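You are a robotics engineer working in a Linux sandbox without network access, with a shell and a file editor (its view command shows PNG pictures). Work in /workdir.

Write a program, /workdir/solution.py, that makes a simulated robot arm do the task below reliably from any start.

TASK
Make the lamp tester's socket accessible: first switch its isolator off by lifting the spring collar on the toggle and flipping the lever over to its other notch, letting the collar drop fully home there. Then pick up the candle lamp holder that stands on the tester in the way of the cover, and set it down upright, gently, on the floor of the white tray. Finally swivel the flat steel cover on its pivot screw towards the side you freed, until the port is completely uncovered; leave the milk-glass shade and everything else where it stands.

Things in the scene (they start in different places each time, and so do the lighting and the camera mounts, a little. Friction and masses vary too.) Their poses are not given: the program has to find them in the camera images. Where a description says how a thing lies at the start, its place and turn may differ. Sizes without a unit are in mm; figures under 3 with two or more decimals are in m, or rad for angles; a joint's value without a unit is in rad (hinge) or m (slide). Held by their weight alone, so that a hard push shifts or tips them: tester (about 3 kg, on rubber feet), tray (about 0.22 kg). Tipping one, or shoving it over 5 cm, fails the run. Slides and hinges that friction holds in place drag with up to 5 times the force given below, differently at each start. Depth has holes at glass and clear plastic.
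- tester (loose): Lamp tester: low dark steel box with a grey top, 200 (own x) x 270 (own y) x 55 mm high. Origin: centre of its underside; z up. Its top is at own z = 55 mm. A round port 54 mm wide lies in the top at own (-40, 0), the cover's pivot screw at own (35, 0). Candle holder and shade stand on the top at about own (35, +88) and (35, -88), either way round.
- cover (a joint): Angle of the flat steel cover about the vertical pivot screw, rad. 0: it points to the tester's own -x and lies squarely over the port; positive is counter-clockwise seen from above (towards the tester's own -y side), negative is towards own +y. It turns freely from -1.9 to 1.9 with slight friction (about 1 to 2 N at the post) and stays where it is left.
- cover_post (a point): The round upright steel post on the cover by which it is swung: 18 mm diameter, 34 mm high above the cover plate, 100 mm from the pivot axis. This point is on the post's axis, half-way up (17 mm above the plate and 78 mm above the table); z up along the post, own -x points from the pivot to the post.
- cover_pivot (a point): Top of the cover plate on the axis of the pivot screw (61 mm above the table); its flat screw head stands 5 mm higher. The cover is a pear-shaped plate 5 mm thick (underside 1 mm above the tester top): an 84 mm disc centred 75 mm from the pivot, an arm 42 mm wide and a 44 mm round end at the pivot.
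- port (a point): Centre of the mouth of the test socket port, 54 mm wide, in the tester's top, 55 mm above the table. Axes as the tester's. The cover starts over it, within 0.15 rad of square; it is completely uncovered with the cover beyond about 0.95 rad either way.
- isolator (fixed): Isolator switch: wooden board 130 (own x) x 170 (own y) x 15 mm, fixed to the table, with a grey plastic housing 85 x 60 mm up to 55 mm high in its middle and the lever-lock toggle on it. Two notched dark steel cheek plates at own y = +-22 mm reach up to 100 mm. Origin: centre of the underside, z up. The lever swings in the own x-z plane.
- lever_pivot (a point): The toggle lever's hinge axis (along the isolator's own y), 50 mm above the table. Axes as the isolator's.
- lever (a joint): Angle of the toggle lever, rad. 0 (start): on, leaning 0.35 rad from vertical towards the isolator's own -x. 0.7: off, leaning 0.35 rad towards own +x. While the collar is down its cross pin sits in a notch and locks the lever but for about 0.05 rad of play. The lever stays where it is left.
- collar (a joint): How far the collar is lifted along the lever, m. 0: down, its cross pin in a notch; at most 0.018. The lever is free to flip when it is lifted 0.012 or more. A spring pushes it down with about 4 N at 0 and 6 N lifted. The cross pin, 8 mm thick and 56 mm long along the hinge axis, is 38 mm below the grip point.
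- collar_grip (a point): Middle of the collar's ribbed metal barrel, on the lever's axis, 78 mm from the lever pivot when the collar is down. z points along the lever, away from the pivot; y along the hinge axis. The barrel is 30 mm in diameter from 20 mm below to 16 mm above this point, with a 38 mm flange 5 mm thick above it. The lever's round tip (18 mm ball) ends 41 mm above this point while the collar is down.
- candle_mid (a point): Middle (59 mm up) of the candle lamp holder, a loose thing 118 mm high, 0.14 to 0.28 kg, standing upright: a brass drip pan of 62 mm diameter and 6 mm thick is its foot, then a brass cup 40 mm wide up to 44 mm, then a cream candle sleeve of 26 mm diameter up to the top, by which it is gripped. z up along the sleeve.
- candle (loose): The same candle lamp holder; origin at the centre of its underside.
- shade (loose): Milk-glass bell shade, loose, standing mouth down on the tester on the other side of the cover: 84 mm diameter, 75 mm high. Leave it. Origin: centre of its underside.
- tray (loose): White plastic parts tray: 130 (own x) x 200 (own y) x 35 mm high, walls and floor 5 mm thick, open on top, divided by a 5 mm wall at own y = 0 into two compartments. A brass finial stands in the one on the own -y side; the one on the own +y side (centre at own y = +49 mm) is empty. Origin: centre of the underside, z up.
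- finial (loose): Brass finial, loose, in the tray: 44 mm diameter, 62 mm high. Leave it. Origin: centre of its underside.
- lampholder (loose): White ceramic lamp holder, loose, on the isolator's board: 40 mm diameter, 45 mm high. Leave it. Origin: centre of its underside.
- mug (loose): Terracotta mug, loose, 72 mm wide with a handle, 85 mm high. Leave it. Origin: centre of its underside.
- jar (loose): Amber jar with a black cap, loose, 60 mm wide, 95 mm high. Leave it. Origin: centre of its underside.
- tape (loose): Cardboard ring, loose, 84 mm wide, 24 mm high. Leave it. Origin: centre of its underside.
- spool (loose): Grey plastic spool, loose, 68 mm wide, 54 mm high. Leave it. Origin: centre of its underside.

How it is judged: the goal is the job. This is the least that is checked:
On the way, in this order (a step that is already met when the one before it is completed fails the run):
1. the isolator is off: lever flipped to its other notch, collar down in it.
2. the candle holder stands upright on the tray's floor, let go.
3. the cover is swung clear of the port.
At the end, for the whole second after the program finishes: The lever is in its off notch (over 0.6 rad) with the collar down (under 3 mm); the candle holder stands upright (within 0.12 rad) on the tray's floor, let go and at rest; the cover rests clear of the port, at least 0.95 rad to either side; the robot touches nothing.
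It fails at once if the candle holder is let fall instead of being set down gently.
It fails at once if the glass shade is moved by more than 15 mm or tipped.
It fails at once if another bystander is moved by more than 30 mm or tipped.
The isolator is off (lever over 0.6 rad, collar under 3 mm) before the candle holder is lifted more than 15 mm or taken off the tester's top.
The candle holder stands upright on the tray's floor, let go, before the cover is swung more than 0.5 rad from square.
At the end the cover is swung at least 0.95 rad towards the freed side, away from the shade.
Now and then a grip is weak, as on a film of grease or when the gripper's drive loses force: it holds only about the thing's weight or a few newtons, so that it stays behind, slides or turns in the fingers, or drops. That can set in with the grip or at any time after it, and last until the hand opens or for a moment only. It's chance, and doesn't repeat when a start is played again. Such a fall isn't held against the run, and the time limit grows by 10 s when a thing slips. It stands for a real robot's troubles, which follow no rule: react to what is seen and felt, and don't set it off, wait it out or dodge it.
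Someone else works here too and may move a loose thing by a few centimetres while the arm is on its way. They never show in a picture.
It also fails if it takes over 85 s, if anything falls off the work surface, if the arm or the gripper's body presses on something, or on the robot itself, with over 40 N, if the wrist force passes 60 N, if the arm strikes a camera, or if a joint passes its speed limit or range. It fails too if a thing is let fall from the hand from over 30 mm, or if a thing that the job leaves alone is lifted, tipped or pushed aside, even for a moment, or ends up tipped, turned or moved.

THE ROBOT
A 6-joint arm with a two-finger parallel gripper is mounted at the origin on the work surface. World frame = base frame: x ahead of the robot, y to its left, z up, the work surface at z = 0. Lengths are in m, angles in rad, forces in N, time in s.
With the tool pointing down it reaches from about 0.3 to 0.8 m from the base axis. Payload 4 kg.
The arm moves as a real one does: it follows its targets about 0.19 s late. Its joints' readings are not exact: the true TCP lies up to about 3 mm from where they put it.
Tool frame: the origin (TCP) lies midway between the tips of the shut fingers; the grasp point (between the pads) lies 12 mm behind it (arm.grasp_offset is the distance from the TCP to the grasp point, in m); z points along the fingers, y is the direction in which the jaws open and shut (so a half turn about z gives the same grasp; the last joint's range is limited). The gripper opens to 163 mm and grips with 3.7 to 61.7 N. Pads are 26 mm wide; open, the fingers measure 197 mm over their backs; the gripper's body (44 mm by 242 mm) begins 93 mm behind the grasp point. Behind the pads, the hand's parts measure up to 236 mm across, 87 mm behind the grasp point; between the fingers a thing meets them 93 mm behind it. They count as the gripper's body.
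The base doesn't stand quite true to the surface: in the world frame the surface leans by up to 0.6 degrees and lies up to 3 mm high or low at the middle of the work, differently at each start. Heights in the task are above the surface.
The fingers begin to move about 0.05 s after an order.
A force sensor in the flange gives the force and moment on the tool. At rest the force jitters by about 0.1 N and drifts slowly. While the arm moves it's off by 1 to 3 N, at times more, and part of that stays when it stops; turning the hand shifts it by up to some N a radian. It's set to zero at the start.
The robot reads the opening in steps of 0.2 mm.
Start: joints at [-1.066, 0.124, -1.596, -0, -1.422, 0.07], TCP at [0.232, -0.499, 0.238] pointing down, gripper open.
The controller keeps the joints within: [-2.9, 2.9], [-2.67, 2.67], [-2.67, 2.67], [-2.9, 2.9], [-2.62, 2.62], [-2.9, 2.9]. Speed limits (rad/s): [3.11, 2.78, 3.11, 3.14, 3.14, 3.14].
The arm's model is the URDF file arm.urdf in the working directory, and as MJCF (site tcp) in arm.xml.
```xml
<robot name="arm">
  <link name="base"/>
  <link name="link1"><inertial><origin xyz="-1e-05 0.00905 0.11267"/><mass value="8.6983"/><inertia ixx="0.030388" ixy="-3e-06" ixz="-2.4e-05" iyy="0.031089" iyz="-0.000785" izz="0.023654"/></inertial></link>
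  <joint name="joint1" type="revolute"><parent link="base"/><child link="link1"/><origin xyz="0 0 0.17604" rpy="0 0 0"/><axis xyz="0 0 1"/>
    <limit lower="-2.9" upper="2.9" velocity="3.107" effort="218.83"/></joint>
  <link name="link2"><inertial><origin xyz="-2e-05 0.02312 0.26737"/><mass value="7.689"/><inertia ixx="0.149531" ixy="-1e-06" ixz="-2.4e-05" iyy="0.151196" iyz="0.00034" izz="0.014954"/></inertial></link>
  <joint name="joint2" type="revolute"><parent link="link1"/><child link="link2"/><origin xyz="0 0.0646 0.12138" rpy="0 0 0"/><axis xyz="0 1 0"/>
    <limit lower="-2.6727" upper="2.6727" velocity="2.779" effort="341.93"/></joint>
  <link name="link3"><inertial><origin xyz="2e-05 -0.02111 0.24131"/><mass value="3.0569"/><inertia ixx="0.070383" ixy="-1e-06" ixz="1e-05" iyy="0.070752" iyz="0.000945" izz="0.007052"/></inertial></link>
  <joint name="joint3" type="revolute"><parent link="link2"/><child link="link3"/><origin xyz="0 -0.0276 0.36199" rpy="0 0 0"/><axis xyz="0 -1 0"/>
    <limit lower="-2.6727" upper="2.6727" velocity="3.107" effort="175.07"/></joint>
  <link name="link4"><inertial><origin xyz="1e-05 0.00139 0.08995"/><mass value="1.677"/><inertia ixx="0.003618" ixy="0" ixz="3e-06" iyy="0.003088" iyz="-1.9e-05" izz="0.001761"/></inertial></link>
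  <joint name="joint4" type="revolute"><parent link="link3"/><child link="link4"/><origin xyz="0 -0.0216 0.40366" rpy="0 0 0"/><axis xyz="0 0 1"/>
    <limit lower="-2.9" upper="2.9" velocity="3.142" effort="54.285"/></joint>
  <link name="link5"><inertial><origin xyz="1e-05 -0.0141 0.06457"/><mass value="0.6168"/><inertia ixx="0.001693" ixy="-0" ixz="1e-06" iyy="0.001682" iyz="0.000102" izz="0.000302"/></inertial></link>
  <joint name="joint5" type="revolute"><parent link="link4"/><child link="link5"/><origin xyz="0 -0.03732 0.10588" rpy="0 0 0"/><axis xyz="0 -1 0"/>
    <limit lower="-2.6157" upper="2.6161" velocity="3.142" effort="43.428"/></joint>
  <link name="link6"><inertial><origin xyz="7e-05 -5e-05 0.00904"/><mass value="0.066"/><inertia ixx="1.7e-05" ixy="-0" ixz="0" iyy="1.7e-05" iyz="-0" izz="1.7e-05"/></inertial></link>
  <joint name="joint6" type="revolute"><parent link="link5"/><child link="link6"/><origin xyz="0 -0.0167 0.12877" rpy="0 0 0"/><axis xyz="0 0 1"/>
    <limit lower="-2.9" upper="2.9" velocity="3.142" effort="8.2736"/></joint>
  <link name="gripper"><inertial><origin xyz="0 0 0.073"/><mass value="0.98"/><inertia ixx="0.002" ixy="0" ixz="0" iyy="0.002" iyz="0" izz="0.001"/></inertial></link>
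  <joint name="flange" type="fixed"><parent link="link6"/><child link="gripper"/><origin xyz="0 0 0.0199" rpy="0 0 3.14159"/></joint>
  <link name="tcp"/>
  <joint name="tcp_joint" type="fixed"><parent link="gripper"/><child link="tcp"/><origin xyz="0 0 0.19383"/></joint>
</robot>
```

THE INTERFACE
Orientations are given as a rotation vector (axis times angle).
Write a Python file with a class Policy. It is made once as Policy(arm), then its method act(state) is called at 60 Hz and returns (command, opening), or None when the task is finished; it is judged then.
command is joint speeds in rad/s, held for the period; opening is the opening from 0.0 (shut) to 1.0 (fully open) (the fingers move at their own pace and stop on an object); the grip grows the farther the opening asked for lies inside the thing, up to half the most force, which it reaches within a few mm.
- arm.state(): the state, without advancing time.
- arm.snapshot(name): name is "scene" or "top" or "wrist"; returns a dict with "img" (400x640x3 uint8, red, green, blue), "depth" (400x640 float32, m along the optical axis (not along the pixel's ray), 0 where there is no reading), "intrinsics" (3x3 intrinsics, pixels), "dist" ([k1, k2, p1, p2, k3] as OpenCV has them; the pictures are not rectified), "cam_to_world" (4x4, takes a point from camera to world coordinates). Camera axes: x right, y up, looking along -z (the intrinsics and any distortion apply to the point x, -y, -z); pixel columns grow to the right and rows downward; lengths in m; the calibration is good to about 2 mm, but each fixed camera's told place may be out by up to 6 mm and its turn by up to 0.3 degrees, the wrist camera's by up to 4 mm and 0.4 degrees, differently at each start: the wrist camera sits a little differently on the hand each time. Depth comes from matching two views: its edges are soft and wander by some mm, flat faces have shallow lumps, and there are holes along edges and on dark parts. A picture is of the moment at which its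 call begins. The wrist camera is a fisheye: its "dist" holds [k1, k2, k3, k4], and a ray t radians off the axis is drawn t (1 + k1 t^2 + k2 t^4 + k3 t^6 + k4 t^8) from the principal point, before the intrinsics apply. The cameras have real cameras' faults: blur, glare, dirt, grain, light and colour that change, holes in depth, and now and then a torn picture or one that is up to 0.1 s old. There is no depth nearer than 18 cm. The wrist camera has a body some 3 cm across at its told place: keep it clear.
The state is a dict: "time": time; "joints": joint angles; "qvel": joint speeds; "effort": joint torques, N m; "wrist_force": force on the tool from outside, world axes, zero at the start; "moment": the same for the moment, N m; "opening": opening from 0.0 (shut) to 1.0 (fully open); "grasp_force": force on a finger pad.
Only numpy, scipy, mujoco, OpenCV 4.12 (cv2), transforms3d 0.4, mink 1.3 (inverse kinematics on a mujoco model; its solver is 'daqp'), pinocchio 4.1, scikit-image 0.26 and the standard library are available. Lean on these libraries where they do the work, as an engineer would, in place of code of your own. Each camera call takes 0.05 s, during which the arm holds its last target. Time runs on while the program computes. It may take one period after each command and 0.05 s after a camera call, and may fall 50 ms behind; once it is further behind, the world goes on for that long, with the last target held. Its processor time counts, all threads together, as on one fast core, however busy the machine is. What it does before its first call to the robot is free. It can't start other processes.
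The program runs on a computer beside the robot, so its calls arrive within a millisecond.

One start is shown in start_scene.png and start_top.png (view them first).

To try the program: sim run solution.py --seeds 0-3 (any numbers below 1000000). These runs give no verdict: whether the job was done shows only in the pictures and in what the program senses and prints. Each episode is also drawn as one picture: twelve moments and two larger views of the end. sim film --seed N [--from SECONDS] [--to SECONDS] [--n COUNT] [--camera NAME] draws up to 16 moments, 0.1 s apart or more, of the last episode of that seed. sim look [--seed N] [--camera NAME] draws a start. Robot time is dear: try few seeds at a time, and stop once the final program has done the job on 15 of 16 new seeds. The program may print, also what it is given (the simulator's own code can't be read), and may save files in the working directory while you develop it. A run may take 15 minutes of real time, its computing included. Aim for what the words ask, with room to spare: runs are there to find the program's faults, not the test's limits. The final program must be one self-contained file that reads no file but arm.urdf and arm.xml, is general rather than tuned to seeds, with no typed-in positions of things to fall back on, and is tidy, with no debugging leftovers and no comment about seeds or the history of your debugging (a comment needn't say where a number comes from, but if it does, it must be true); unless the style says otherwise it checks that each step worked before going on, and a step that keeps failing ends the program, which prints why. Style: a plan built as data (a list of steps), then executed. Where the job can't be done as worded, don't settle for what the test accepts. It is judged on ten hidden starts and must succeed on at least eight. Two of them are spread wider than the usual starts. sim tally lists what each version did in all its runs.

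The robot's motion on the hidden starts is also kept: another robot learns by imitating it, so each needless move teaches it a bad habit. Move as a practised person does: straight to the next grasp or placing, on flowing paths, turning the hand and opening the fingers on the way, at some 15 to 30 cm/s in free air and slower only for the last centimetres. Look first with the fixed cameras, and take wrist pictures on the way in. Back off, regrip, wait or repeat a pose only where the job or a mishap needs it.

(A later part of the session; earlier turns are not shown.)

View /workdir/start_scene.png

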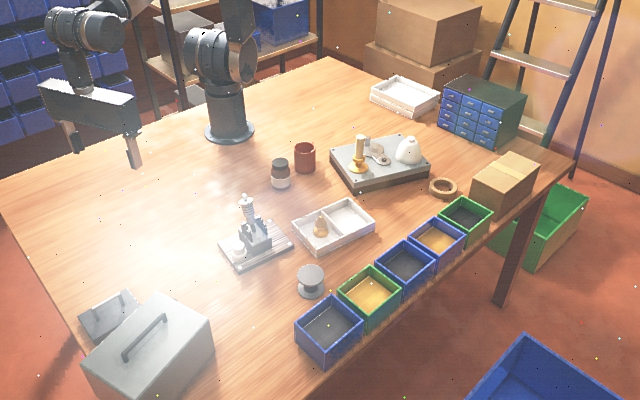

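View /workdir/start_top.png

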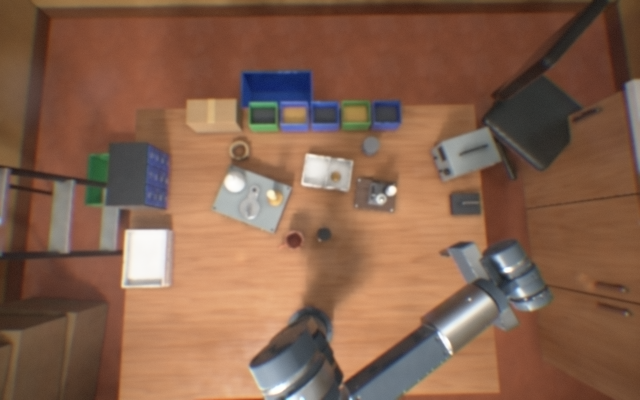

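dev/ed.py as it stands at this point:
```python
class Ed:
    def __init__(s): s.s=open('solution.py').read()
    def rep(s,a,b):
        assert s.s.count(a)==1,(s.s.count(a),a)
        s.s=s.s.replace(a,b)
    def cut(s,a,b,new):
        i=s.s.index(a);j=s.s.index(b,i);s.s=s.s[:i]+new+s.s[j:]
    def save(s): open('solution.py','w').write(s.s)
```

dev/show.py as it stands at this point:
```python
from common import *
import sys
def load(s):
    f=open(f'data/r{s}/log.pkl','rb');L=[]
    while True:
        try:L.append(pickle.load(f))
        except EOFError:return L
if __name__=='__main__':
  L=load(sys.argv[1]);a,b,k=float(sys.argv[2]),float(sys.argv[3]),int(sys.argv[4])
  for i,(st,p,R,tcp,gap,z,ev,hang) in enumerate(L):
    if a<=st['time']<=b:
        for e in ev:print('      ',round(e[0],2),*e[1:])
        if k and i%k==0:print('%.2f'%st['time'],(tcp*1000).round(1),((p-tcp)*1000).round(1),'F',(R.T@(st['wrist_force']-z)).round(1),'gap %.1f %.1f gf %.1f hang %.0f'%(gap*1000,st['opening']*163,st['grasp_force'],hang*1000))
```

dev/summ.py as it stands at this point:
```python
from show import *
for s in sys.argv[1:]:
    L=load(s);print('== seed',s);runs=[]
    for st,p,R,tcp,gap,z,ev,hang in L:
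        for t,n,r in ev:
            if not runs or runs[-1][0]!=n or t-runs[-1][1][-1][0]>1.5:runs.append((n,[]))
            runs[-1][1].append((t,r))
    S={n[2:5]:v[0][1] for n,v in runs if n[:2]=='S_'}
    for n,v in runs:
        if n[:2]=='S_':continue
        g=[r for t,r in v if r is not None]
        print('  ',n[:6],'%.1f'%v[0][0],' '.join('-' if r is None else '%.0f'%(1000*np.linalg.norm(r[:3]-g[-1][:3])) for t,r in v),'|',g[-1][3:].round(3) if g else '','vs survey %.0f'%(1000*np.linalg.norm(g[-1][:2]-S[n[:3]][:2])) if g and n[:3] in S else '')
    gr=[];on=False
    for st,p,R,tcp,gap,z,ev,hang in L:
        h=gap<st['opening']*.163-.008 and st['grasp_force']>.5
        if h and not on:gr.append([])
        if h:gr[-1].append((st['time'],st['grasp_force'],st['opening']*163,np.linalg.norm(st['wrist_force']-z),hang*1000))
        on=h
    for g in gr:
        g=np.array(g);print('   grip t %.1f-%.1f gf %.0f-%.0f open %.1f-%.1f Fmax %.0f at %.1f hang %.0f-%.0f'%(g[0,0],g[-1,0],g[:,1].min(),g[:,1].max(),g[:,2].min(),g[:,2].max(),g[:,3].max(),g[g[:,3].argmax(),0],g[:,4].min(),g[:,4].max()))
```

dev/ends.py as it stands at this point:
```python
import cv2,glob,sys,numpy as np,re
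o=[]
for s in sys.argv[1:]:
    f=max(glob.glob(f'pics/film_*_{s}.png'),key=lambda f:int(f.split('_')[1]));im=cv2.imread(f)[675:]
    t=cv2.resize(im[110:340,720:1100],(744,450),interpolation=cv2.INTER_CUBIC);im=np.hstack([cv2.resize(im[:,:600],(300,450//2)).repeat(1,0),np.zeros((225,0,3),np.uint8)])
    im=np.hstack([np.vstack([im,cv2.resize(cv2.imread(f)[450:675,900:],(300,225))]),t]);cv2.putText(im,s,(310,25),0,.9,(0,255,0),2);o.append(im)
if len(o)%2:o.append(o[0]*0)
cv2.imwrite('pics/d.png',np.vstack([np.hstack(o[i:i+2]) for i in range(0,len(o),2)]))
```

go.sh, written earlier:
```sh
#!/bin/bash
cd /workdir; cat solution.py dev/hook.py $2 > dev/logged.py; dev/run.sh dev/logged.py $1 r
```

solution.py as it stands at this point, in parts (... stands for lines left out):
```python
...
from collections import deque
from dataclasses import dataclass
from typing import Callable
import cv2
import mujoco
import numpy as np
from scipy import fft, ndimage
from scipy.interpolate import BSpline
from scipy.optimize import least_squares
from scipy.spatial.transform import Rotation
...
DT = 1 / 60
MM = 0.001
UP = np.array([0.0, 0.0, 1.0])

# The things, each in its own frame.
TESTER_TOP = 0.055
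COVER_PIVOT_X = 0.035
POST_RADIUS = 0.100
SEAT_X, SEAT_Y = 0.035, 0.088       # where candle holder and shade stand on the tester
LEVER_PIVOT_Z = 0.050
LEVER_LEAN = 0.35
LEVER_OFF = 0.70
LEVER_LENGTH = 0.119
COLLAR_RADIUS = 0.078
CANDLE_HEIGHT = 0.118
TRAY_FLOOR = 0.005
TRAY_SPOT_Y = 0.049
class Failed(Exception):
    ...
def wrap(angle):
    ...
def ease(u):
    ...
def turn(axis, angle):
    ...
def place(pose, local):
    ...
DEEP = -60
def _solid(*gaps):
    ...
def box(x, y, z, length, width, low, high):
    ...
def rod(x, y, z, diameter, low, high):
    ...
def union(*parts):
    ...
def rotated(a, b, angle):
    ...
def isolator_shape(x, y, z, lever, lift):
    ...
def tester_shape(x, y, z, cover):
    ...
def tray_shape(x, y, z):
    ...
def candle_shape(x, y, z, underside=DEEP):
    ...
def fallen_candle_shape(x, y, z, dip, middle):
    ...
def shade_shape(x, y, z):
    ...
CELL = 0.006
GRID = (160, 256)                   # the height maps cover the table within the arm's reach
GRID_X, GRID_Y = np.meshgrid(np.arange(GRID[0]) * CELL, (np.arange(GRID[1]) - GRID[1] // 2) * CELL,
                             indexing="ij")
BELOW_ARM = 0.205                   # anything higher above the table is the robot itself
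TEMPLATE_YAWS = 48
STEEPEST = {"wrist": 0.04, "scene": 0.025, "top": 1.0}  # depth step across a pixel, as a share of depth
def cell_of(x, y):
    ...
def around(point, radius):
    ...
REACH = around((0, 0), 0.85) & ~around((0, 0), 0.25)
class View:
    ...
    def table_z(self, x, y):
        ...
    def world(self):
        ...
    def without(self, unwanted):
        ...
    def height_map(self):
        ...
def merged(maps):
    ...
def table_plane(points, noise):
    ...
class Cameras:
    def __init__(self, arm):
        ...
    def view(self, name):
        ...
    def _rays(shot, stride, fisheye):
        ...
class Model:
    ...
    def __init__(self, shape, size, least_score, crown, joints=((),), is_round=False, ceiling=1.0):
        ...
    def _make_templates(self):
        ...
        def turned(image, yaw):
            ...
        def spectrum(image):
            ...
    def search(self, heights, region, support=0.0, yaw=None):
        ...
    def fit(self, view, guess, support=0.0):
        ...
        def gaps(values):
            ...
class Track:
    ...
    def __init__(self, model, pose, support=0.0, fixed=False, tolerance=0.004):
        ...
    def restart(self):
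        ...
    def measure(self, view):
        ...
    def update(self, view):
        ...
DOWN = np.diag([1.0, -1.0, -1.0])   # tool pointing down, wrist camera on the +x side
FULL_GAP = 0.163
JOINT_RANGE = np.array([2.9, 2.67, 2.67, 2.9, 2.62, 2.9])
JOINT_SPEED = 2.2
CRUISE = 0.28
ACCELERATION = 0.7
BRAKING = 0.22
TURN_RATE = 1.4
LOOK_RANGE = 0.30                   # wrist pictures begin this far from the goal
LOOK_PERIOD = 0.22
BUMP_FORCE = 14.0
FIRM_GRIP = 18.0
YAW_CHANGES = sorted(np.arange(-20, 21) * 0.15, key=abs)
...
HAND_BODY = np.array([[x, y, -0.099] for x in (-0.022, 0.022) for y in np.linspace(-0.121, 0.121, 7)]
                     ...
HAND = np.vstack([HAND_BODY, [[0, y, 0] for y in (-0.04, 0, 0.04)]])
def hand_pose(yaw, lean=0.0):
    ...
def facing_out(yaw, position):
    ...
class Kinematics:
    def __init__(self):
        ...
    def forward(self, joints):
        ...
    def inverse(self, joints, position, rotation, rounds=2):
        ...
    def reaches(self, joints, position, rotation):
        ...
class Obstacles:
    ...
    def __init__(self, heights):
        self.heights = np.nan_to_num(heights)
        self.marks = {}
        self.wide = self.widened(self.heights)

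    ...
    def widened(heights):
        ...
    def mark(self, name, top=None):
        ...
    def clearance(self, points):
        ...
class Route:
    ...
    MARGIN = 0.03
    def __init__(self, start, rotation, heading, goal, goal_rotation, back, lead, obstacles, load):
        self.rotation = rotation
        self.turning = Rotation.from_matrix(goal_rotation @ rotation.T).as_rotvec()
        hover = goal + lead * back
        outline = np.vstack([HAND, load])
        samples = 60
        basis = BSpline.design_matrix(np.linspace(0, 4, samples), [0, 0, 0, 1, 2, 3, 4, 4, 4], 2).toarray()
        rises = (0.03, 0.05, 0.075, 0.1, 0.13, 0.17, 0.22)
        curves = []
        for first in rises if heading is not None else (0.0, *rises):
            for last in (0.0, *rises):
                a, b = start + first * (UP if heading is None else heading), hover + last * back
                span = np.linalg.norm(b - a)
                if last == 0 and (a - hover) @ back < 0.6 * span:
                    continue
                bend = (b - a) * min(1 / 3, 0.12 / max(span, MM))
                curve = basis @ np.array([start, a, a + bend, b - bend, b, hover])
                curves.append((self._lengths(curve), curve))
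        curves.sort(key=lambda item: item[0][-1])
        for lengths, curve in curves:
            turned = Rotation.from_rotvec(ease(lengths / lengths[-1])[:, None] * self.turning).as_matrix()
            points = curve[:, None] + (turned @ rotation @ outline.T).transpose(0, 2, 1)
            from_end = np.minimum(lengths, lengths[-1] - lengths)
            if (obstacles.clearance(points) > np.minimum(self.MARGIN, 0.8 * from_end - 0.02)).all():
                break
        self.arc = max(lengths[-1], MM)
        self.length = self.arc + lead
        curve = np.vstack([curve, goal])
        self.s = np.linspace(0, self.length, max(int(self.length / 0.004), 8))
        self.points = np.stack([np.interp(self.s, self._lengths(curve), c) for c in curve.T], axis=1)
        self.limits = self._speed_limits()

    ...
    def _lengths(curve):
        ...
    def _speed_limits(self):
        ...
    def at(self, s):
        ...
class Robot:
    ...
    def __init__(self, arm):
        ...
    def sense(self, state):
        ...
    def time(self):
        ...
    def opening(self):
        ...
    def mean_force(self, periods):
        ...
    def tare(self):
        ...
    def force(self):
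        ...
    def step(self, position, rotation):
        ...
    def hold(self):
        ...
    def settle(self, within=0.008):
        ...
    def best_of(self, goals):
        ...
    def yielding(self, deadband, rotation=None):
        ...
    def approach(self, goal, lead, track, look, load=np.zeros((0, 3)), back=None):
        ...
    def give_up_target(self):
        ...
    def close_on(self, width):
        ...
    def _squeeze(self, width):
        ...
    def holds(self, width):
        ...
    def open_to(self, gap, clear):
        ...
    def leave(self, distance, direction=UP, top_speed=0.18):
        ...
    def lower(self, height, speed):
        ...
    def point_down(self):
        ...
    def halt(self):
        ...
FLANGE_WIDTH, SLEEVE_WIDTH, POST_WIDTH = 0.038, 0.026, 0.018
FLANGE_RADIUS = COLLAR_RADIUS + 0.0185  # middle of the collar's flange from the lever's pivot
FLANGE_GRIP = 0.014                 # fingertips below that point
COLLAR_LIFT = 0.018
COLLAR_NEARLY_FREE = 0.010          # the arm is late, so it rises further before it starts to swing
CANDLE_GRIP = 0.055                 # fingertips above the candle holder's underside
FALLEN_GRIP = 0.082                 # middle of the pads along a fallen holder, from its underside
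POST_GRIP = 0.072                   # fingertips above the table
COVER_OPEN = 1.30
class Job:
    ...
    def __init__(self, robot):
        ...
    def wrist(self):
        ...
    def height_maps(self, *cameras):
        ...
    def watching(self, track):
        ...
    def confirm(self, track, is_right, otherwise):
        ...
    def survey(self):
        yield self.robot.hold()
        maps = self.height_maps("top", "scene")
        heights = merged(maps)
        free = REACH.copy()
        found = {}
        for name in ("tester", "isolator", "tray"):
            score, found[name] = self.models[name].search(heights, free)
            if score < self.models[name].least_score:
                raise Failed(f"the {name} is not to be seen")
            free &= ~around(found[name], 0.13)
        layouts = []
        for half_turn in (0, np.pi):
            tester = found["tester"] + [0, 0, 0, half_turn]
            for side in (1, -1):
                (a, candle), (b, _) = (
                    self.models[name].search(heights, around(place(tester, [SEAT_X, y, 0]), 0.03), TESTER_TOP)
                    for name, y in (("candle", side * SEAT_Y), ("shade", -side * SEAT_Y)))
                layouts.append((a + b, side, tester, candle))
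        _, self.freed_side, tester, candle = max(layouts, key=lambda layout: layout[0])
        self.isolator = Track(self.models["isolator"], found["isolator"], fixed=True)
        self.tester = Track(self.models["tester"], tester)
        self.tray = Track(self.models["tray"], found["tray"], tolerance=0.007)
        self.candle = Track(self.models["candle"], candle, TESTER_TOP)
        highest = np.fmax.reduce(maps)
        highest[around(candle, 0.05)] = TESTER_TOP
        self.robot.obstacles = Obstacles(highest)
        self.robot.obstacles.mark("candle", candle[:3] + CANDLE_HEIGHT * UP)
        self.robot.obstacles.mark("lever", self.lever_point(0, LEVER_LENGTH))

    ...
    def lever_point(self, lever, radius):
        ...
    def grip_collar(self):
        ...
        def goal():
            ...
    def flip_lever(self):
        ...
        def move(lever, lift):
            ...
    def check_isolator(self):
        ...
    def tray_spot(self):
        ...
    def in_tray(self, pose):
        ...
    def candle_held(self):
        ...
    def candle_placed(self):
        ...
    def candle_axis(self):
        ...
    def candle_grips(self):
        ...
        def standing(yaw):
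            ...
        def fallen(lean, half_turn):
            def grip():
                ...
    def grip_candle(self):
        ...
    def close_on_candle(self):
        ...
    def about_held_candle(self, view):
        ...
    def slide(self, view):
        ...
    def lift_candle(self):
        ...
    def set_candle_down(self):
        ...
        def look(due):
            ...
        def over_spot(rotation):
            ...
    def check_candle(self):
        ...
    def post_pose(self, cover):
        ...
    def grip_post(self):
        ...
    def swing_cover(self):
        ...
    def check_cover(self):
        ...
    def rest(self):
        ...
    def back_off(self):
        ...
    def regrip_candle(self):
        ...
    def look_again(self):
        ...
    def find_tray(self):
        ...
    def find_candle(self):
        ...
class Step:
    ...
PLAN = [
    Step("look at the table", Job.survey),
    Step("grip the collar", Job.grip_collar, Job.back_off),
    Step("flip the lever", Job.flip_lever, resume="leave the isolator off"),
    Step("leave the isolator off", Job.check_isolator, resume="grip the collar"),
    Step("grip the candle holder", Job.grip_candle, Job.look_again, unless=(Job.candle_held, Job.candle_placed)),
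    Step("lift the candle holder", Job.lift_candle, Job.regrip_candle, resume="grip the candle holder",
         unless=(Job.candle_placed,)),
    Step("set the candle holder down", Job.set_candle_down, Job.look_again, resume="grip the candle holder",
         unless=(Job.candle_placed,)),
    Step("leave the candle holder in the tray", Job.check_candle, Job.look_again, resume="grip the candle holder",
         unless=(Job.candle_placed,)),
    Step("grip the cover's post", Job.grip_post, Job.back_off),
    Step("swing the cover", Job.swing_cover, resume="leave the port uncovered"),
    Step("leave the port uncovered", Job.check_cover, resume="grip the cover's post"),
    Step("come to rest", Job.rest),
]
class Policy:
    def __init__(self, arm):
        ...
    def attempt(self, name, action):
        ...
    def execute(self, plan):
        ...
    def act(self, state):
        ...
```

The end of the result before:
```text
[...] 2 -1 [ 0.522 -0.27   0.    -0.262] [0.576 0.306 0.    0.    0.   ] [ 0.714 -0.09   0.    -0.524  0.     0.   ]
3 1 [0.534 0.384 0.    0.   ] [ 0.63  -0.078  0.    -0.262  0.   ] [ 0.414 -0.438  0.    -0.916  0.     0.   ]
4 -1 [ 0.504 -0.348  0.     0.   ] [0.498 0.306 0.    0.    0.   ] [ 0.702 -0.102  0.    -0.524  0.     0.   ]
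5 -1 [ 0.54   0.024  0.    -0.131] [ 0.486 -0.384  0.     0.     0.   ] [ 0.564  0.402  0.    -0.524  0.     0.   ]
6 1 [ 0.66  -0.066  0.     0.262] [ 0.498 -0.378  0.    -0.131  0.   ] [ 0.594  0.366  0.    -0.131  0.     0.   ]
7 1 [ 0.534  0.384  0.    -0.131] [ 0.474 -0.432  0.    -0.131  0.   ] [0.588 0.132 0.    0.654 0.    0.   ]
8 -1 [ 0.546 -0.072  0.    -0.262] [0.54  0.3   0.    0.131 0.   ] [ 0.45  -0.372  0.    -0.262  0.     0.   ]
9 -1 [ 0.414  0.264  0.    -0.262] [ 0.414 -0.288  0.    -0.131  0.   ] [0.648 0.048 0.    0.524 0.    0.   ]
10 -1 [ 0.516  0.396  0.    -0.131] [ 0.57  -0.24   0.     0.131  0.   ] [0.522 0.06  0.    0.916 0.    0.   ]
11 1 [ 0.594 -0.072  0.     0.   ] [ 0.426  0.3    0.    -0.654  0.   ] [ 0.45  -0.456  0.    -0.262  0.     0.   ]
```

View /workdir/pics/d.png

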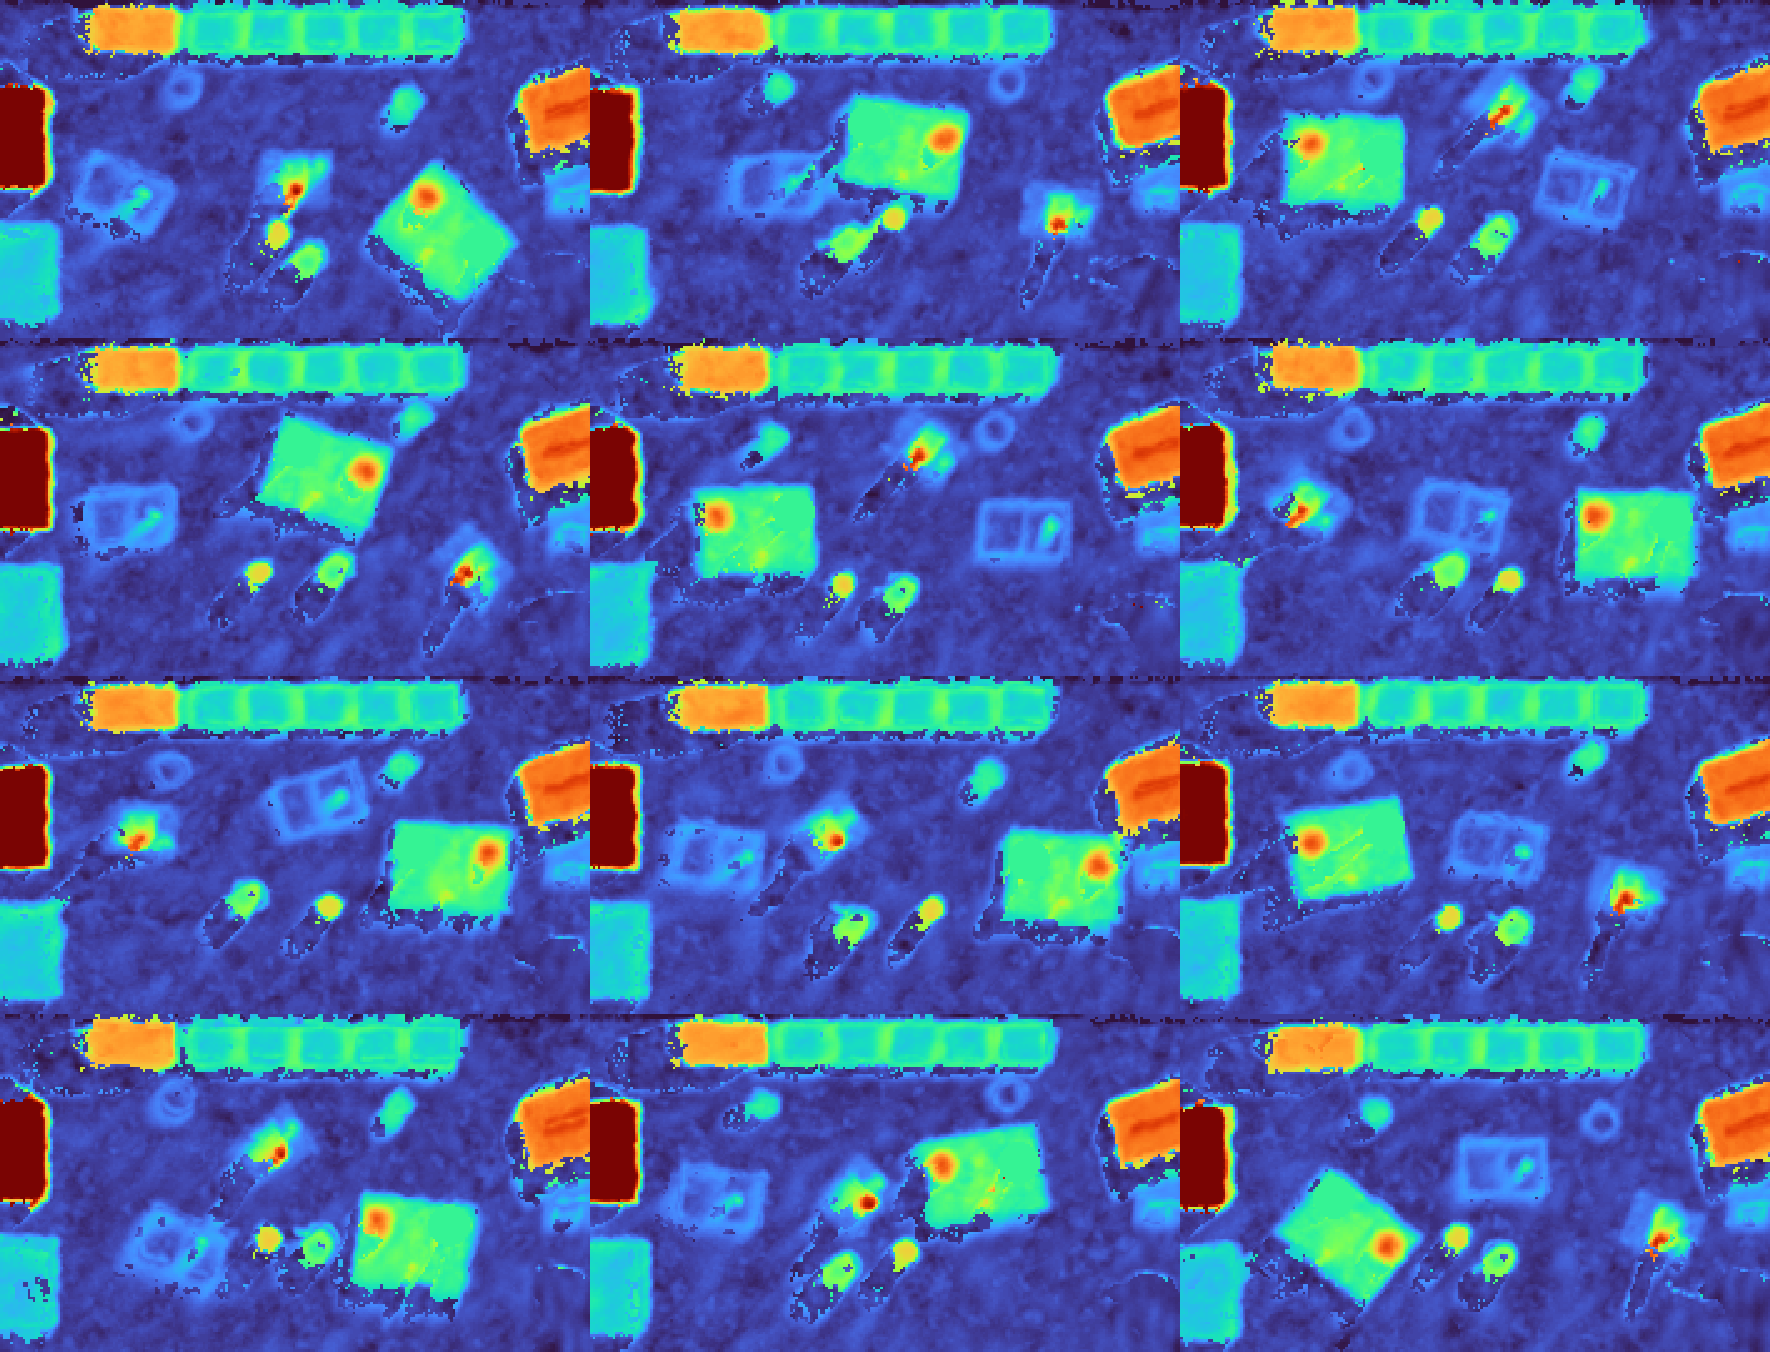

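```bash
cd /workdir; cat > dev/e5.py <<'E'
from ed import *
e=Ed()
e.rep("self.heights = np.nan_to_num(heights)\n","self.heights = ndimage.grey_opening(np.nan_to_num(heights), 2)     # drops stray specks\n")
e.cut("        curves.sort(","        self.arc =",'''        least = np.inf
        for spans, candidate in sorted(curves, key=lambda item: item[0][-1]):
            if spans[-1] > least:
                break
            turned = Rotation.from_rotvec(ease(spans / spans[-1])[:, None] * self.turning).as_matrix()
            points = candidate[:, None] + (turned @ rotation @ outline.T).transpose(0, 2, 1)
            margin = np.minimum(self.MARGIN, 0.8 * np.minimum(spans, spans[-1] - spans) - 0.02)
            cost = spans[-1] + 5 * np.maximum(margin - obstacles.clearance(points), 0).sum()
            if cost < least:
                least, lengths, curve = cost, spans, candidate
''')
e.rep('''        self.robot.obstacles.mark("lever", self.lever_point(0,''','''        self.robot.obstacles.mark("post", place(tester, [COVER_PIVOT_X - POST_RADIUS, 0, POST_TOP]))
        self.robot.obstacles.mark("lever", self.lever_point(0,''')
e.rep("POST_RADIUS = 0.100\n","POST_RADIUS = 0.100\nPOST_TOP = 0.095\n")
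e.save()
E
python dev/e5.py; dev/go.sh 1,16 dev/weak.py; dev/go.sh 12,14,15 dev/drop.py
```

```text
seed 1: ran (27.46 s, 0.39 s of it while the program computed)
  peaks (forces smoothed over 0.04 s; joint_speed as a share of its limit): {'wrist_N': 17.28, 'joint_speed': 0.44}
  printed:
      0.0 s  done: look at the table
      3.6 s  done: grip the collar
      5.8 s  done: flip the lever
      6.9 s  could not leave the isolator off: the lever is not home in its off notch
      9.1 s  done: grip the collar
     11.3 s  done: flip the lever
     11.9 s  done: leave the isolator off
     15.6 s  done: grip the candle holder
     16.1 s  done: lift the candle holder
     19.3 s  done: set the candle holder down
     20.1 s  done: leave the candle holder in the tray
     23.2 s  done: grip the cover's post
     25.0 s  done: swing the cover
     25.6 s  done: leave the port uncovered
     26.2 s  done: come to rest
seed 16: ran (29.59 s, 0.47 s of it while the program computed)
  peaks (forces smoothed over 0.04 s; joint_speed as a share of its limit): {'wrist_N': 19.41, 'joint_speed': 0.44}
  printed:
      0.0 s  done: look at the table
      4.6 s  done: grip the collar
      6.8 s  done: flip the lever
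      7.9 s  could not leave the isolator off: the lever is not home in its off notch
      9.8 s  done: grip the collar
     12.0 s  done: flip the lever
     12.6 s  done: leave the isolator off
     15.5 s  done: grip the candle holder
     15.9 s  done: lift the candle holder
     20.4 s  done: set the candle holder down
     21.2 s  done: leave the candle holder in the tray
     25.5 s  done: grip the cover's post
     27.2 s  done: swing the cover
     27.8 s  done: leave the port uncovered
     28.3 s  done: come to rest
seed 1 drawn, picture: /workdir/pics/film_38_1.png
seed 16 drawn, picture: /workdir/pics/film_38_16.png
2 run
seed 12: ran (18.04 s, 0.64 s of it while the program computed)
  peaks (forces smoothed over 0.04 s; joint_speed as a share of its limit): {'wrist_N': 18.49, 'joint_speed': 0.2}
  printed:
      0.0 s  done: look at the table
      5.8 s  done: grip the collar
      7.9 s  done: flip the lever
      8.6 s  done: leave the isolator off
     11.9 s  done: grip the candle holder
     12.3 s  done: lift the candle holder
     14.0 s  could not set the candle holder down: it slipped out of the fingers
       found [0.84, 0.97] [ 0.486  -0.06    0.      2.4871  0.16    0.022 ]
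       found [0.81, 0.95] [ 0.486  -0.06    0.      2.4871  0.16    0.022 ]
     15.0 s  done: recover
     15.0 s  could not grip the candle holder: the hand cannot get there
       found [0.75, 0.93] [ 0.486  -0.06    0.      2.4871  0.16    0.022 ]
       found [0.77, 0.95] [ 0.486  -0.06    0.      2.4871  0.16    0.022 ]
     15.5 s  done: recover
     15.5 s  could not grip the candle holder: the hand cannot get there
       found [0.75, 0.94] [ 0.486  -0.06    0.      2.4871  0.16    0.022 ]
       found [0.85, 0.95] [ 0.486  -0.06    0.      2.4871  0.16    0.022 ]
     16.1 s  done: recover
     16.1 s  could not grip the candle holder: the hand cannot get there
       found [0.72, 0.93] [ 0.486  -0.06    0.      2.4871  0.16    0.022 ]
       found [0.72, 0.94] [ 0.486  -0.06    0.      2.4871  0.16    0.022 ]
     16.6 s  done: recover
     16.6 s  could not grip the candle holder: the hand cannot get there
    Giving up: could not grip the candle holder in 4 tries (the hand cannot get there).
seed 14: ran (31.04 s, 0.69 s of it while the program computed)
  peaks (forces smoothed over 0.04 s; joint_speed as a share of its limit): {'wrist_N': 13.46, 'joint_speed': 0.58}
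  printed:
      0.0 s  done: look at the table
      3.7 s  done: grip the collar
      5.9 s  done: flip the lever
      6.5 s  done: leave the isolator off
      9.9 s  done: grip the candle holder
     10.3 s  done: lift the candle holder
     11.9 s  could not set the candle holder down: it slipped out of the fingers
       found [0.76, 0.83] [ 0.558   0.306   0.005  -2.8798  0.16    0.022 ]
       found [0.76, 0.86] [0.594  0.306  0.005  3.0107 0.16   0.022 ]
       found [0.76, 0.85] [0.558  0.306  0.005  3.0107 0.16   0.022 ]
       found [0.74, 0.86] [0.588  0.3    0.005  2.7489 0.16   0.022 ]
       found [0.81, 0.86] [0.552  0.312  0.005  2.8798 0.16   0.022 ]
       found [0.76, 0.86] [0.552  0.306  0.     3.0107 0.16   0.022 ]
     14.4 s  done: recover
     18.1 s  done: grip the candle holder
     18.4 s  done: lift the candle holder
     21.3 s  done: set the candle holder down
     23.7 s  done: leave the candle holder in the tray
     27.0 s  done: grip the cover's post
     28.7 s  done: swing the cover
     29.3 s  done: leave the port uncovered
     29.7 s  done: come to rest
seed 15: stopped at 13.45 s: the force at the wrist passed 60 N (13.45 s, 0.78 s of it while the program computed)
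  peaks (forces smoothed over 0.04 s; joint_speed as a share of its limit): {'wrist_N': 60.77, 'joint_speed': 0.27}
  printed:
      0.0 s  done: look at the table
      4.3 s  done: grip the collar
      6.4 s  done: flip the lever
      7.1 s  done: leave the isolator off
     11.4 s  done: grip the candle holder
     11.8 s  done: lift the candle holder
     13.2 s  could not set the candle holder down: it was moved at the last moment
seed 12 drawn, picture: /workdir/pics/film_41_12.png
seed 14 drawn, picture: /workdir/pics/film_41_14.png
seed 15 drawn, picture: /workdir/pics/film_41_15.png
3 run
```

```bash
cd /workdir; python dev/show.py 15 11.4 14 4; python dev/show.py 1 3.4 7 9; python dev/show.py 1 15.4 17 5;  python dev/show.py 12 0 3 20;python dev/summ.py 1 16; sim film --seed 15 --from 12.4 --to 13.5 --n 8 --camera wrist; python dev/ends.py 12 14
```

View /workdir/pics/d.png

```text
11.41 [487.3 193.5 113.7] [-0.9 -0.5 -0.2] F [-0.4  2.  -6.7] gap 11.0 25.3 gf 30.8 hang 0
11.47 [487.3 193.5 113.7] [-0.9 -0.5  4. ] F [-0.   1.9 -6.9] gap 11.0 25.3 gf 30.8 hang 0
11.54 [487.3 193.5 113.7] [-0.9 -0.5 11. ] F [-0.6  1.9 -6.9] gap 11.0 25.3 gf 30.8 hang 0
11.61 [486.4 193.1 113.9] [ 0.  -0.1 18.2] F [ 0.5 -0.8  2. ] gap 11.0 25.3 gf 30.8 hang 0
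11.68 [484.  191.9 116.2] [ 2.4  1.1 23.2] F [-0.   1.1  3.3] gap 11.0 25.3 gf 30.8 hang 0
11.74 [483.9 191.9 122.4] [ 2.5  1.1 24.3] F [0.1 0.5 2.9] gap 11.0 25.3 gf 30.8 hang 0
11.86 [486.6 193.1 138. ] [-0.1 -0.6 17.2] F [-0.2  0.5  1.7] gap 11.0 25.3 gf 30.8 hang -1
11.93 [487.7 193.7 145.5] [-0.8 -4.6 20.4] F [-0.2  0.3  2.9] gap 11.0 25.3 gf 30.8 hang -1
11.99 [487.1 193.4 151.8] [  0.5 -12.4  21. ] F [-0.4  1.1  2.4] gap 11.0 25.3 gf 30.8 hang -1
       12.01 tray_shape [ 0.5187 -0.021  -0.0006  0.2644]
12.11 [486.8 189.8 164.2] [  2.1 -20.5   9.5] F [-1.   0.5  1.8] gap 11.0 25.3 gf 30.8 hang -1
12.18 [488.2 185.3 170. ] [  2.4 -30.9   1. ] F [-0.4 -0.4  1.4] gap 11.0 25.3 gf 30.8 hang -1
       12.24 tray_shape [ 0.519  -0.0215 -0.0004  0.264 ]
12.24 [490.3 177.7 173.6] [  2.4 -41.1  -6.2] F [-0.3 -1.3  0.7] gap 11.0 25.3 gf 30.8 hang 0
12.36 [493.3 157.1 173.9] [  1.7 -39.1 -10.3] F [-0.5 -0.5  1.4] gap 11.0 25.3 gf 30.8 hang 0
12.43 [493.3 144.7 171.3] [  3.9 -45.  -11.4] F [-0.5 -0.4  0.9] gap 11.0 25.3 gf 30.8 hang 0
       12.47 tray_shape [ 0.5182 -0.0172 -0.0002  0.2671]
12.54 [496.1 118.9 165.8] [  3.3 -36.5  -9.4] F [1.1 0.5 2. ] gap 11.0 25.3 gf 30.8 hang 0
12.61 [497.4 104.9 162.9] [  3.9 -38.6  -9.8] F [-0.7  0.3  2.8] gap 11.0 25.3 gf 30.8 hang 0
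12.68 [499.   92.2 160.4] [  4.1 -40.8 -10.6] F [-0.7 -1.6  2.8] gap 11.0 25.3 gf 30.8 hang 0
       12.71 tray_shape [ 0.519  -0.0187  0.      0.2642]
12.79 [502.4  68.6 156.6] [  2.2 -29.8 -12.6] F [-0.1 -0.9  3.5] gap 11.0 25.3 gf 30.8 hang 1
12.86 [503.9  57.3 154.7] [  1.7 -26.4 -20.6] F [-0.2 -0.8  2.5] gap 11.0 25.3 gf 30.8 hang 1
12.93 [505.9  47.6 151.5] [  0.2 -20.  -28.6] F [ 1.  -0.1  2.4] gap 11.0 25.3 gf 30.8 hang 1
       12.94 tray_shape [ 0.5184 -0.0175  0.0002  0.2618]
13.04 [507.7  34.7 138. ] [ -1.5  -7.4 -25.9] F [0.4 0.3 1.4] gap 11.0 25.3 gf 30.8 hang 0
13.11 [506.7  30.8 128.7] [ -0.6  -3.2 -26.4] F [-0.2  1.2  0. ] gap 11.0 26.8 gf 0.0 hang 0
       13.18 tray_shape [ 0.5187 -0.0179  0.0002  0.2666]
13.18 [506.7  29.1 119.7] [ -0.6  -1.3 -26. ] F [ 0.3 -0.  -1.3] gap 11.0 27.5 gf 0.0 hang 50
13.29 [506.5  28.3 104.9] [ -0.4  -0.4 -17. ] F [ 0.4 -0.3  0.5] gap 11.0 27.7 gf 0.0 hang 50
13.36 [506.2  28.2  98.4] [ -0.   -0.2 -13.3] F [ -2.1   1.3 -28.9] gap 11.0 25.5 gf 16.6 hang 50
13.43 [507.3  27.5  96.7] [ -1.2   0.5 -11.2] F [ -9.7  10.1 -65. ] gap 11.0 25.3 gf 30.8 hang 50
3.47 [ 418.7 -424.1  129.8] [-2.  -0.7 -1. ] F [ -4.    7.6 -13.3] gap 36.0 37.1 gf 30.8 hang 0
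3.62 [ 418.6 -424.3  129.8] [-2.1 -0.7 -0.6] F [ -2.6   2.9 -12. ] gap 26.0 37.1 gf 30.9 hang 0
3.77 [ 418.6 -424.4  129.9] [-1.4  0.2  3.7] F [-1.9  3.  -3.5] gap 23.0 37.7 gf 30.0 hang 0
3.92 [ 418.2 -424.   130.7] [-3.9  0.2 11.4] F [3.1 6.7 4.2] gap 23.0 37.9 gf 30.0 hang 0
4.07 [ 416.2 -423.6  136.3] [-4.  -0.2 11.2] F [3.9 7.3 5.2] gap 23.0 37.9 gf 30.0 hang 0
4.22 [ 414.  -423.4  142.7] [-1.1 -0.8  5.2] F [2.4 7.1 6.4] gap 23.0 37.9 gf 30.0 hang 0
4.37 [ 413.6 -423.3  144.8] [ 6.1 -2.1  5.3] F [0.9 5.9 6.6] gap 23.0 37.9 gf 30.0 hang 0
4.52 [ 417.5 -425.3  149.6] [14.5 -2.   3.2] F [-0.2  0.1  0.2] gap 23.0 37.7 gf 30.0 hang 0
4.67 [ 429.1 -428.1  153.3] [18.3 -1.5  1.1] F [-0.2  0.6  0.6] gap 23.0 37.7 gf 30.0 hang 0
4.82 [ 443.9 -429.8  154.5] [19.4 -2.1 -0.7] F [-0.4  0.2  0.3] gap 23.0 37.7 gf 30.0 hang 0
4.97 [ 459.7 -431.9  154.2] [17.5 -2.1 -2.9] F [-0.4  1.5 -0.1] gap 23.0 37.7 gf 30.0 hang 0
5.12 [ 473.9 -433.9  152.2] [12.7 -1.5 -3.7] F [-0.1  0.2 -0.5] gap 23.0 37.7 gf 30.0 hang 0
5.27 [ 484.1 -435.3  149.5] [ 4.5 -0.4 -4.8] F [-0.1 -0.2  0.5] gap 23.0 37.7 gf 30.0 hang 0
5.42 [ 487.2 -435.3  146.3] [-1.2  0.  -8.7] F [-0.4  0.3  0.5] gap 23.0 37.7 gf 30.0 hang 0
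5.57 [ 488.5 -436.3  142.8] [ -4.7   1.3 -11.2] F [ 1.1 -0.2 -1.3] gap 23.0 37.7 gf 30.0 hang 0
5.72 [ 485.9 -434.2  135.1] [-2.4 -0.7 -4.5] F [-0.4  0.5  0.6] gap 23.0 37.7 gf 30.0 hang 0
5.87 [ 485.2 -434.   132.5] [-1.7 -1.  -1.9] F [ 0.4  0.4 -0.4] gap 68.0 37.7 gf 0.0 hang 0
6.02 [ 484.8 -434.9  132.2] [-1.4 -0.   2.5] F [-0.3 -0.  -0.1] gap 68.0 59.2 gf 0.0 hang 0
6.17 [ 483.6 -434.7  132.3] [-0.1 -0.3 21.6] F [0.2 0.8 0.5] gap 68.0 67.6 gf 0.0 hang 0
6.32 [ 481.7 -433.5  145.4] [ 1.8 -1.5 35.6] F [-0.7  0.1  2.1] gap 68.0 67.9 gf 0.0 hang 0
       6.47 isolator_shape [ 0.4488 -0.4258  0.0024 -0.1449  0.015  -0.0014]
6.47 [ 484.2 -435.5  175.1] [-0.7  0.5 32.7] F [0.3 0.5 1.2] gap 68.0 68.1 gf 0.0 hang 0
6.67 [ 484.7 -435.9  205.9] [-1.2  0.9 18.3] F [-0.5  0.8 -0.6] gap 68.0 68.1 gf 0.0 hang 0
       6.8 isolator_shape [ 0.4486 -0.4265  0.0026 -0.1461  0.0159 -0.0015]
       6.87 isolator_shape [ 0.449  -0.4267  0.0026 -0.1558  0.0118 -0.0014]
6.87 [ 484.3 -435.6  223.1] [-0.9  0.7  3.5] F [ 0.6 -0.4  0.2] gap 68.0 68.1 gf 0.0 hang 0
15.43 [660.3  21.6 112.2] [-1.   0.  -1.7] F [ 0.3 -0.4 -0.5] gap 24.7 29.2 gf 0.1 hang 0
15.52 [660.2  21.6 112.1] [-1.   0.  -1.6] F [ 0.3 -0.8 -1.4] gap 21.3 25.7 gf 9.6 hang 0
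15.60 [660.2  21.6 112. ] [-1.   0.1 -1.6] F [ 0.2 -0.  -1.9] gap 13.0 25.3 gf 30.9 hang 0
15.68 [660.3  21.6 112. ] [-1.   0.   0.4] F [-0.3 -0.5 -4.2] gap 11.0 25.3 gf 30.0 hang 0
15.77 [660.2  21.6 112. ] [-1.   0.   7.2] F [-0.  -0.9 -4.5] gap 11.0 25.7 gf 30.0 hang 0
15.85 [659.8  21.6 112. ] [-0.6  0.1 16.4] F [ 1.6 -0.8 -2.8] gap 11.0 25.8 gf 30.0 hang 0
15.93 [656.7  21.3 114. ] [ 2.6  0.4 23.5] F [-0.2 -0.6  2.6] gap 11.0 25.8 gf 30.0 hang 0
16.02 [656.8  21.3 121.9] [ 2.5  0.4 24.8] F [-0.2 -0.3  2.4] gap 11.0 25.8 gf 30.0 hang 0
16.15 [659.9  21.6 140.2] [-1.3  1.6 17.4] F [-0.  -0.6  1.7] gap 11.0 25.8 gf 30.0 hang 0
16.23 [660.4  21.9 148.8] [-5.9  9.8 19.7] F [ 0.3 -0.8  2.2] gap 11.0 25.8 gf 30.0 hang 0
16.32 [658.5  24.3 156.6] [-11.1  22.6  16.8] F [ 1.3 -0.3  1.9] gap 11.0 25.8 gf 30.0 hang 0
16.40 [656.   31.8 165.5] [-18.   35.2   8. ] F [0.7 0.5 1.4] gap 11.0 25.8 gf 30.0 hang 0
       16.45 tray_shape [0.5241 0.2438 0.0017 0.0244]
16.53 [647.2  55.8 175.4] [-19.  32.  -4.] F [-0.4 -1.2  1.6] gap 11.0 25.8 gf 30.0 hang 0
16.62 [637.9  70.6 175.4] [-19.4  37.   -5.9] F [ 1.2 -0.3  1.2] gap 11.0 25.8 gf 30.0 hang 0
       16.68 tray_shape [0.5241 0.2456 0.0015 0.0239]
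16.75 [624.   96.2 171.9] [-15.3  30.4  -4.3] F [-0.4 -1.1  1.3] gap 11.0 25.8 gf 30.0 hang 0
16.83 [616.4 111.  170.4] [-17.4  34.2  -4.9] F [ 0.6 -1.1  2.9] gap 11.0 25.8 gf 30.0 hang 0
       16.92 tray_shape [0.5242 0.2453 0.0015 0.0232]
16.92 [609.6 125.3 169.1] [-20.4  38.6  -5.8] F [1.7 0.3 0.8] gap 11.0 25.8 gf 30.0 hang 0
0.00 [ 231.5 -498.4  237.7] [0. 0. 0.] F [0. 0. 0.] gap 163.0 163.0 gf 0.0 hang 0
       0 S_isolator [0.6   0.054 0.    0.    0.    0.   ]
       0 S_tester [ 0.522  -0.252   0.      0.1309  0.    ]
       0 S_tray [0.606 0.306 0.    0.   ]
       0 S_candle [ 0.546 -0.336  0.055  0.   ]
1.07 [ 236.3 -490.4  237.3] [16.3 26.9 -1.6] F [0.2 1.6 0.3] gap 68.0 119.0 gf 0.0 hang 0
1.41 [ 273.5 -429.9  235. ] [27.  45.1 -3.7] F [0.1 0.7 0.6] gap 68.0 68.7 gf 0.0 hang 0
1.74 [ 321.5 -351.   230.9] [27.3 45.9 -4.1] F [-1.3  2.3  0.2] gap 68.0 68.1 gf 0.0 hang 0
2.08 [ 369.8 -271.6  226.4] [27.4 46.1 -4. ] F [ 1.8 -0.4 -1.2] gap 68.0 68.1 gf 0.0 hang 0
2.41 [ 416.6 -191.5  221.8] [28.9 45.8 -3.9] F [1.3 1.5 1.6] gap 68.0 68.1 gf 0.0 hang 0
       2.42 isolator_shape None
       2.66 isolator_shape [ 0.5956  0.0496  0.0048 -0.0555 -0.0095 -0.0004]
2.84 [ 467.7 -105.4  216.1] [24.7 38.6 -1.2] F [0.2 1.  0.1] gap 68.0 68.1 gf 0.0 hang 0
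       2.89 isolator_shape [ 0.5953  0.0501  0.0046 -0.0642 -0.0135  0.0001]
== seed 1
   isolat 0.4 4 4 4 3 2 2 1 0 | [-0.153  0.009 -0.001] vs survey 1
   isolat 6.5 1 0 0 1 0 1 0 | [-0.165  0.006 -0.001] vs survey 1
   isolat 11.9 0 | [-0.137  0.714 -0.   ] vs survey 2
   candle 13.1 2 2 1 0 1 0 0 | [0.] vs survey 10
   tray_s 16.4 7 5 5 5 5 4 1 0 | [0.022] vs survey 14
   candle 20.1 0 | [0.] vs survey 301
   tester 20.8 2 1 0 1 1 1 0 | [-0.158  0.054] vs survey 9
   tester 25.6 0 | [-0.176 -1.291] vs survey 10
   grip t 3.6-5.8 gf 30-31 open 37.1-37.9 Fmax 13 at 3.6 hang 0-0
   grip t 9.1-11.2 gf 31-31 open 37.1-37.1 Fmax 15 at 10.0 hang 0-0
   grip t 15.6-19.3 gf 30-31 open 25.3-25.8 Fmax 6 at 19.3 hang 0-0
   grip t 23.1-25.0 gf 31-31 open 17.3-17.3 Fmax 11 at 23.5 hang 0-0
== seed 16
   isolat 2.1 - 2 1 1 0 0 0 | [0.608 0.002 0.   ] vs survey 4
   isolat 7.4 1 1 1 1 1 1 0 | [ 0.611  0.014 -0.   ] vs survey 3
   isolat 12.6 0 | [0.633 0.706 0.001] vs survey 4
   candle 12.9 - - - - 1 0 0 | [0.] vs survey 6
   tray_s 16.3 - 4 4 4 3 3 3 1 1 0 0 | [0.149] vs survey 5
   candle 21.2 0 | [0.] vs survey 647
   tester 23.1 2 2 2 1 1 1 0 | [-0.114 -0.035] vs survey 5
   tester 27.8 0 | [-0.121 -1.263] vs survey 7
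   grip t 4.5-6.7 gf 30-31 open 37.1-37.9 Fmax 14 at 5.0 hang 0-0
   grip t 9.8-12.0 gf 31-31 open 37.1-37.1 Fmax 24 at 10.7 hang 0-0
   grip t 15.5-20.3 gf 30-31 open 25.3-25.8 Fmax 6 at 20.3 hang -3-3
   grip t 25.4-27.2 gf 31-31 open 17.3-17.3 Fmax 14 at 25.9 hang 3-3
picture: /workdir/pics/part_1_15.png
```

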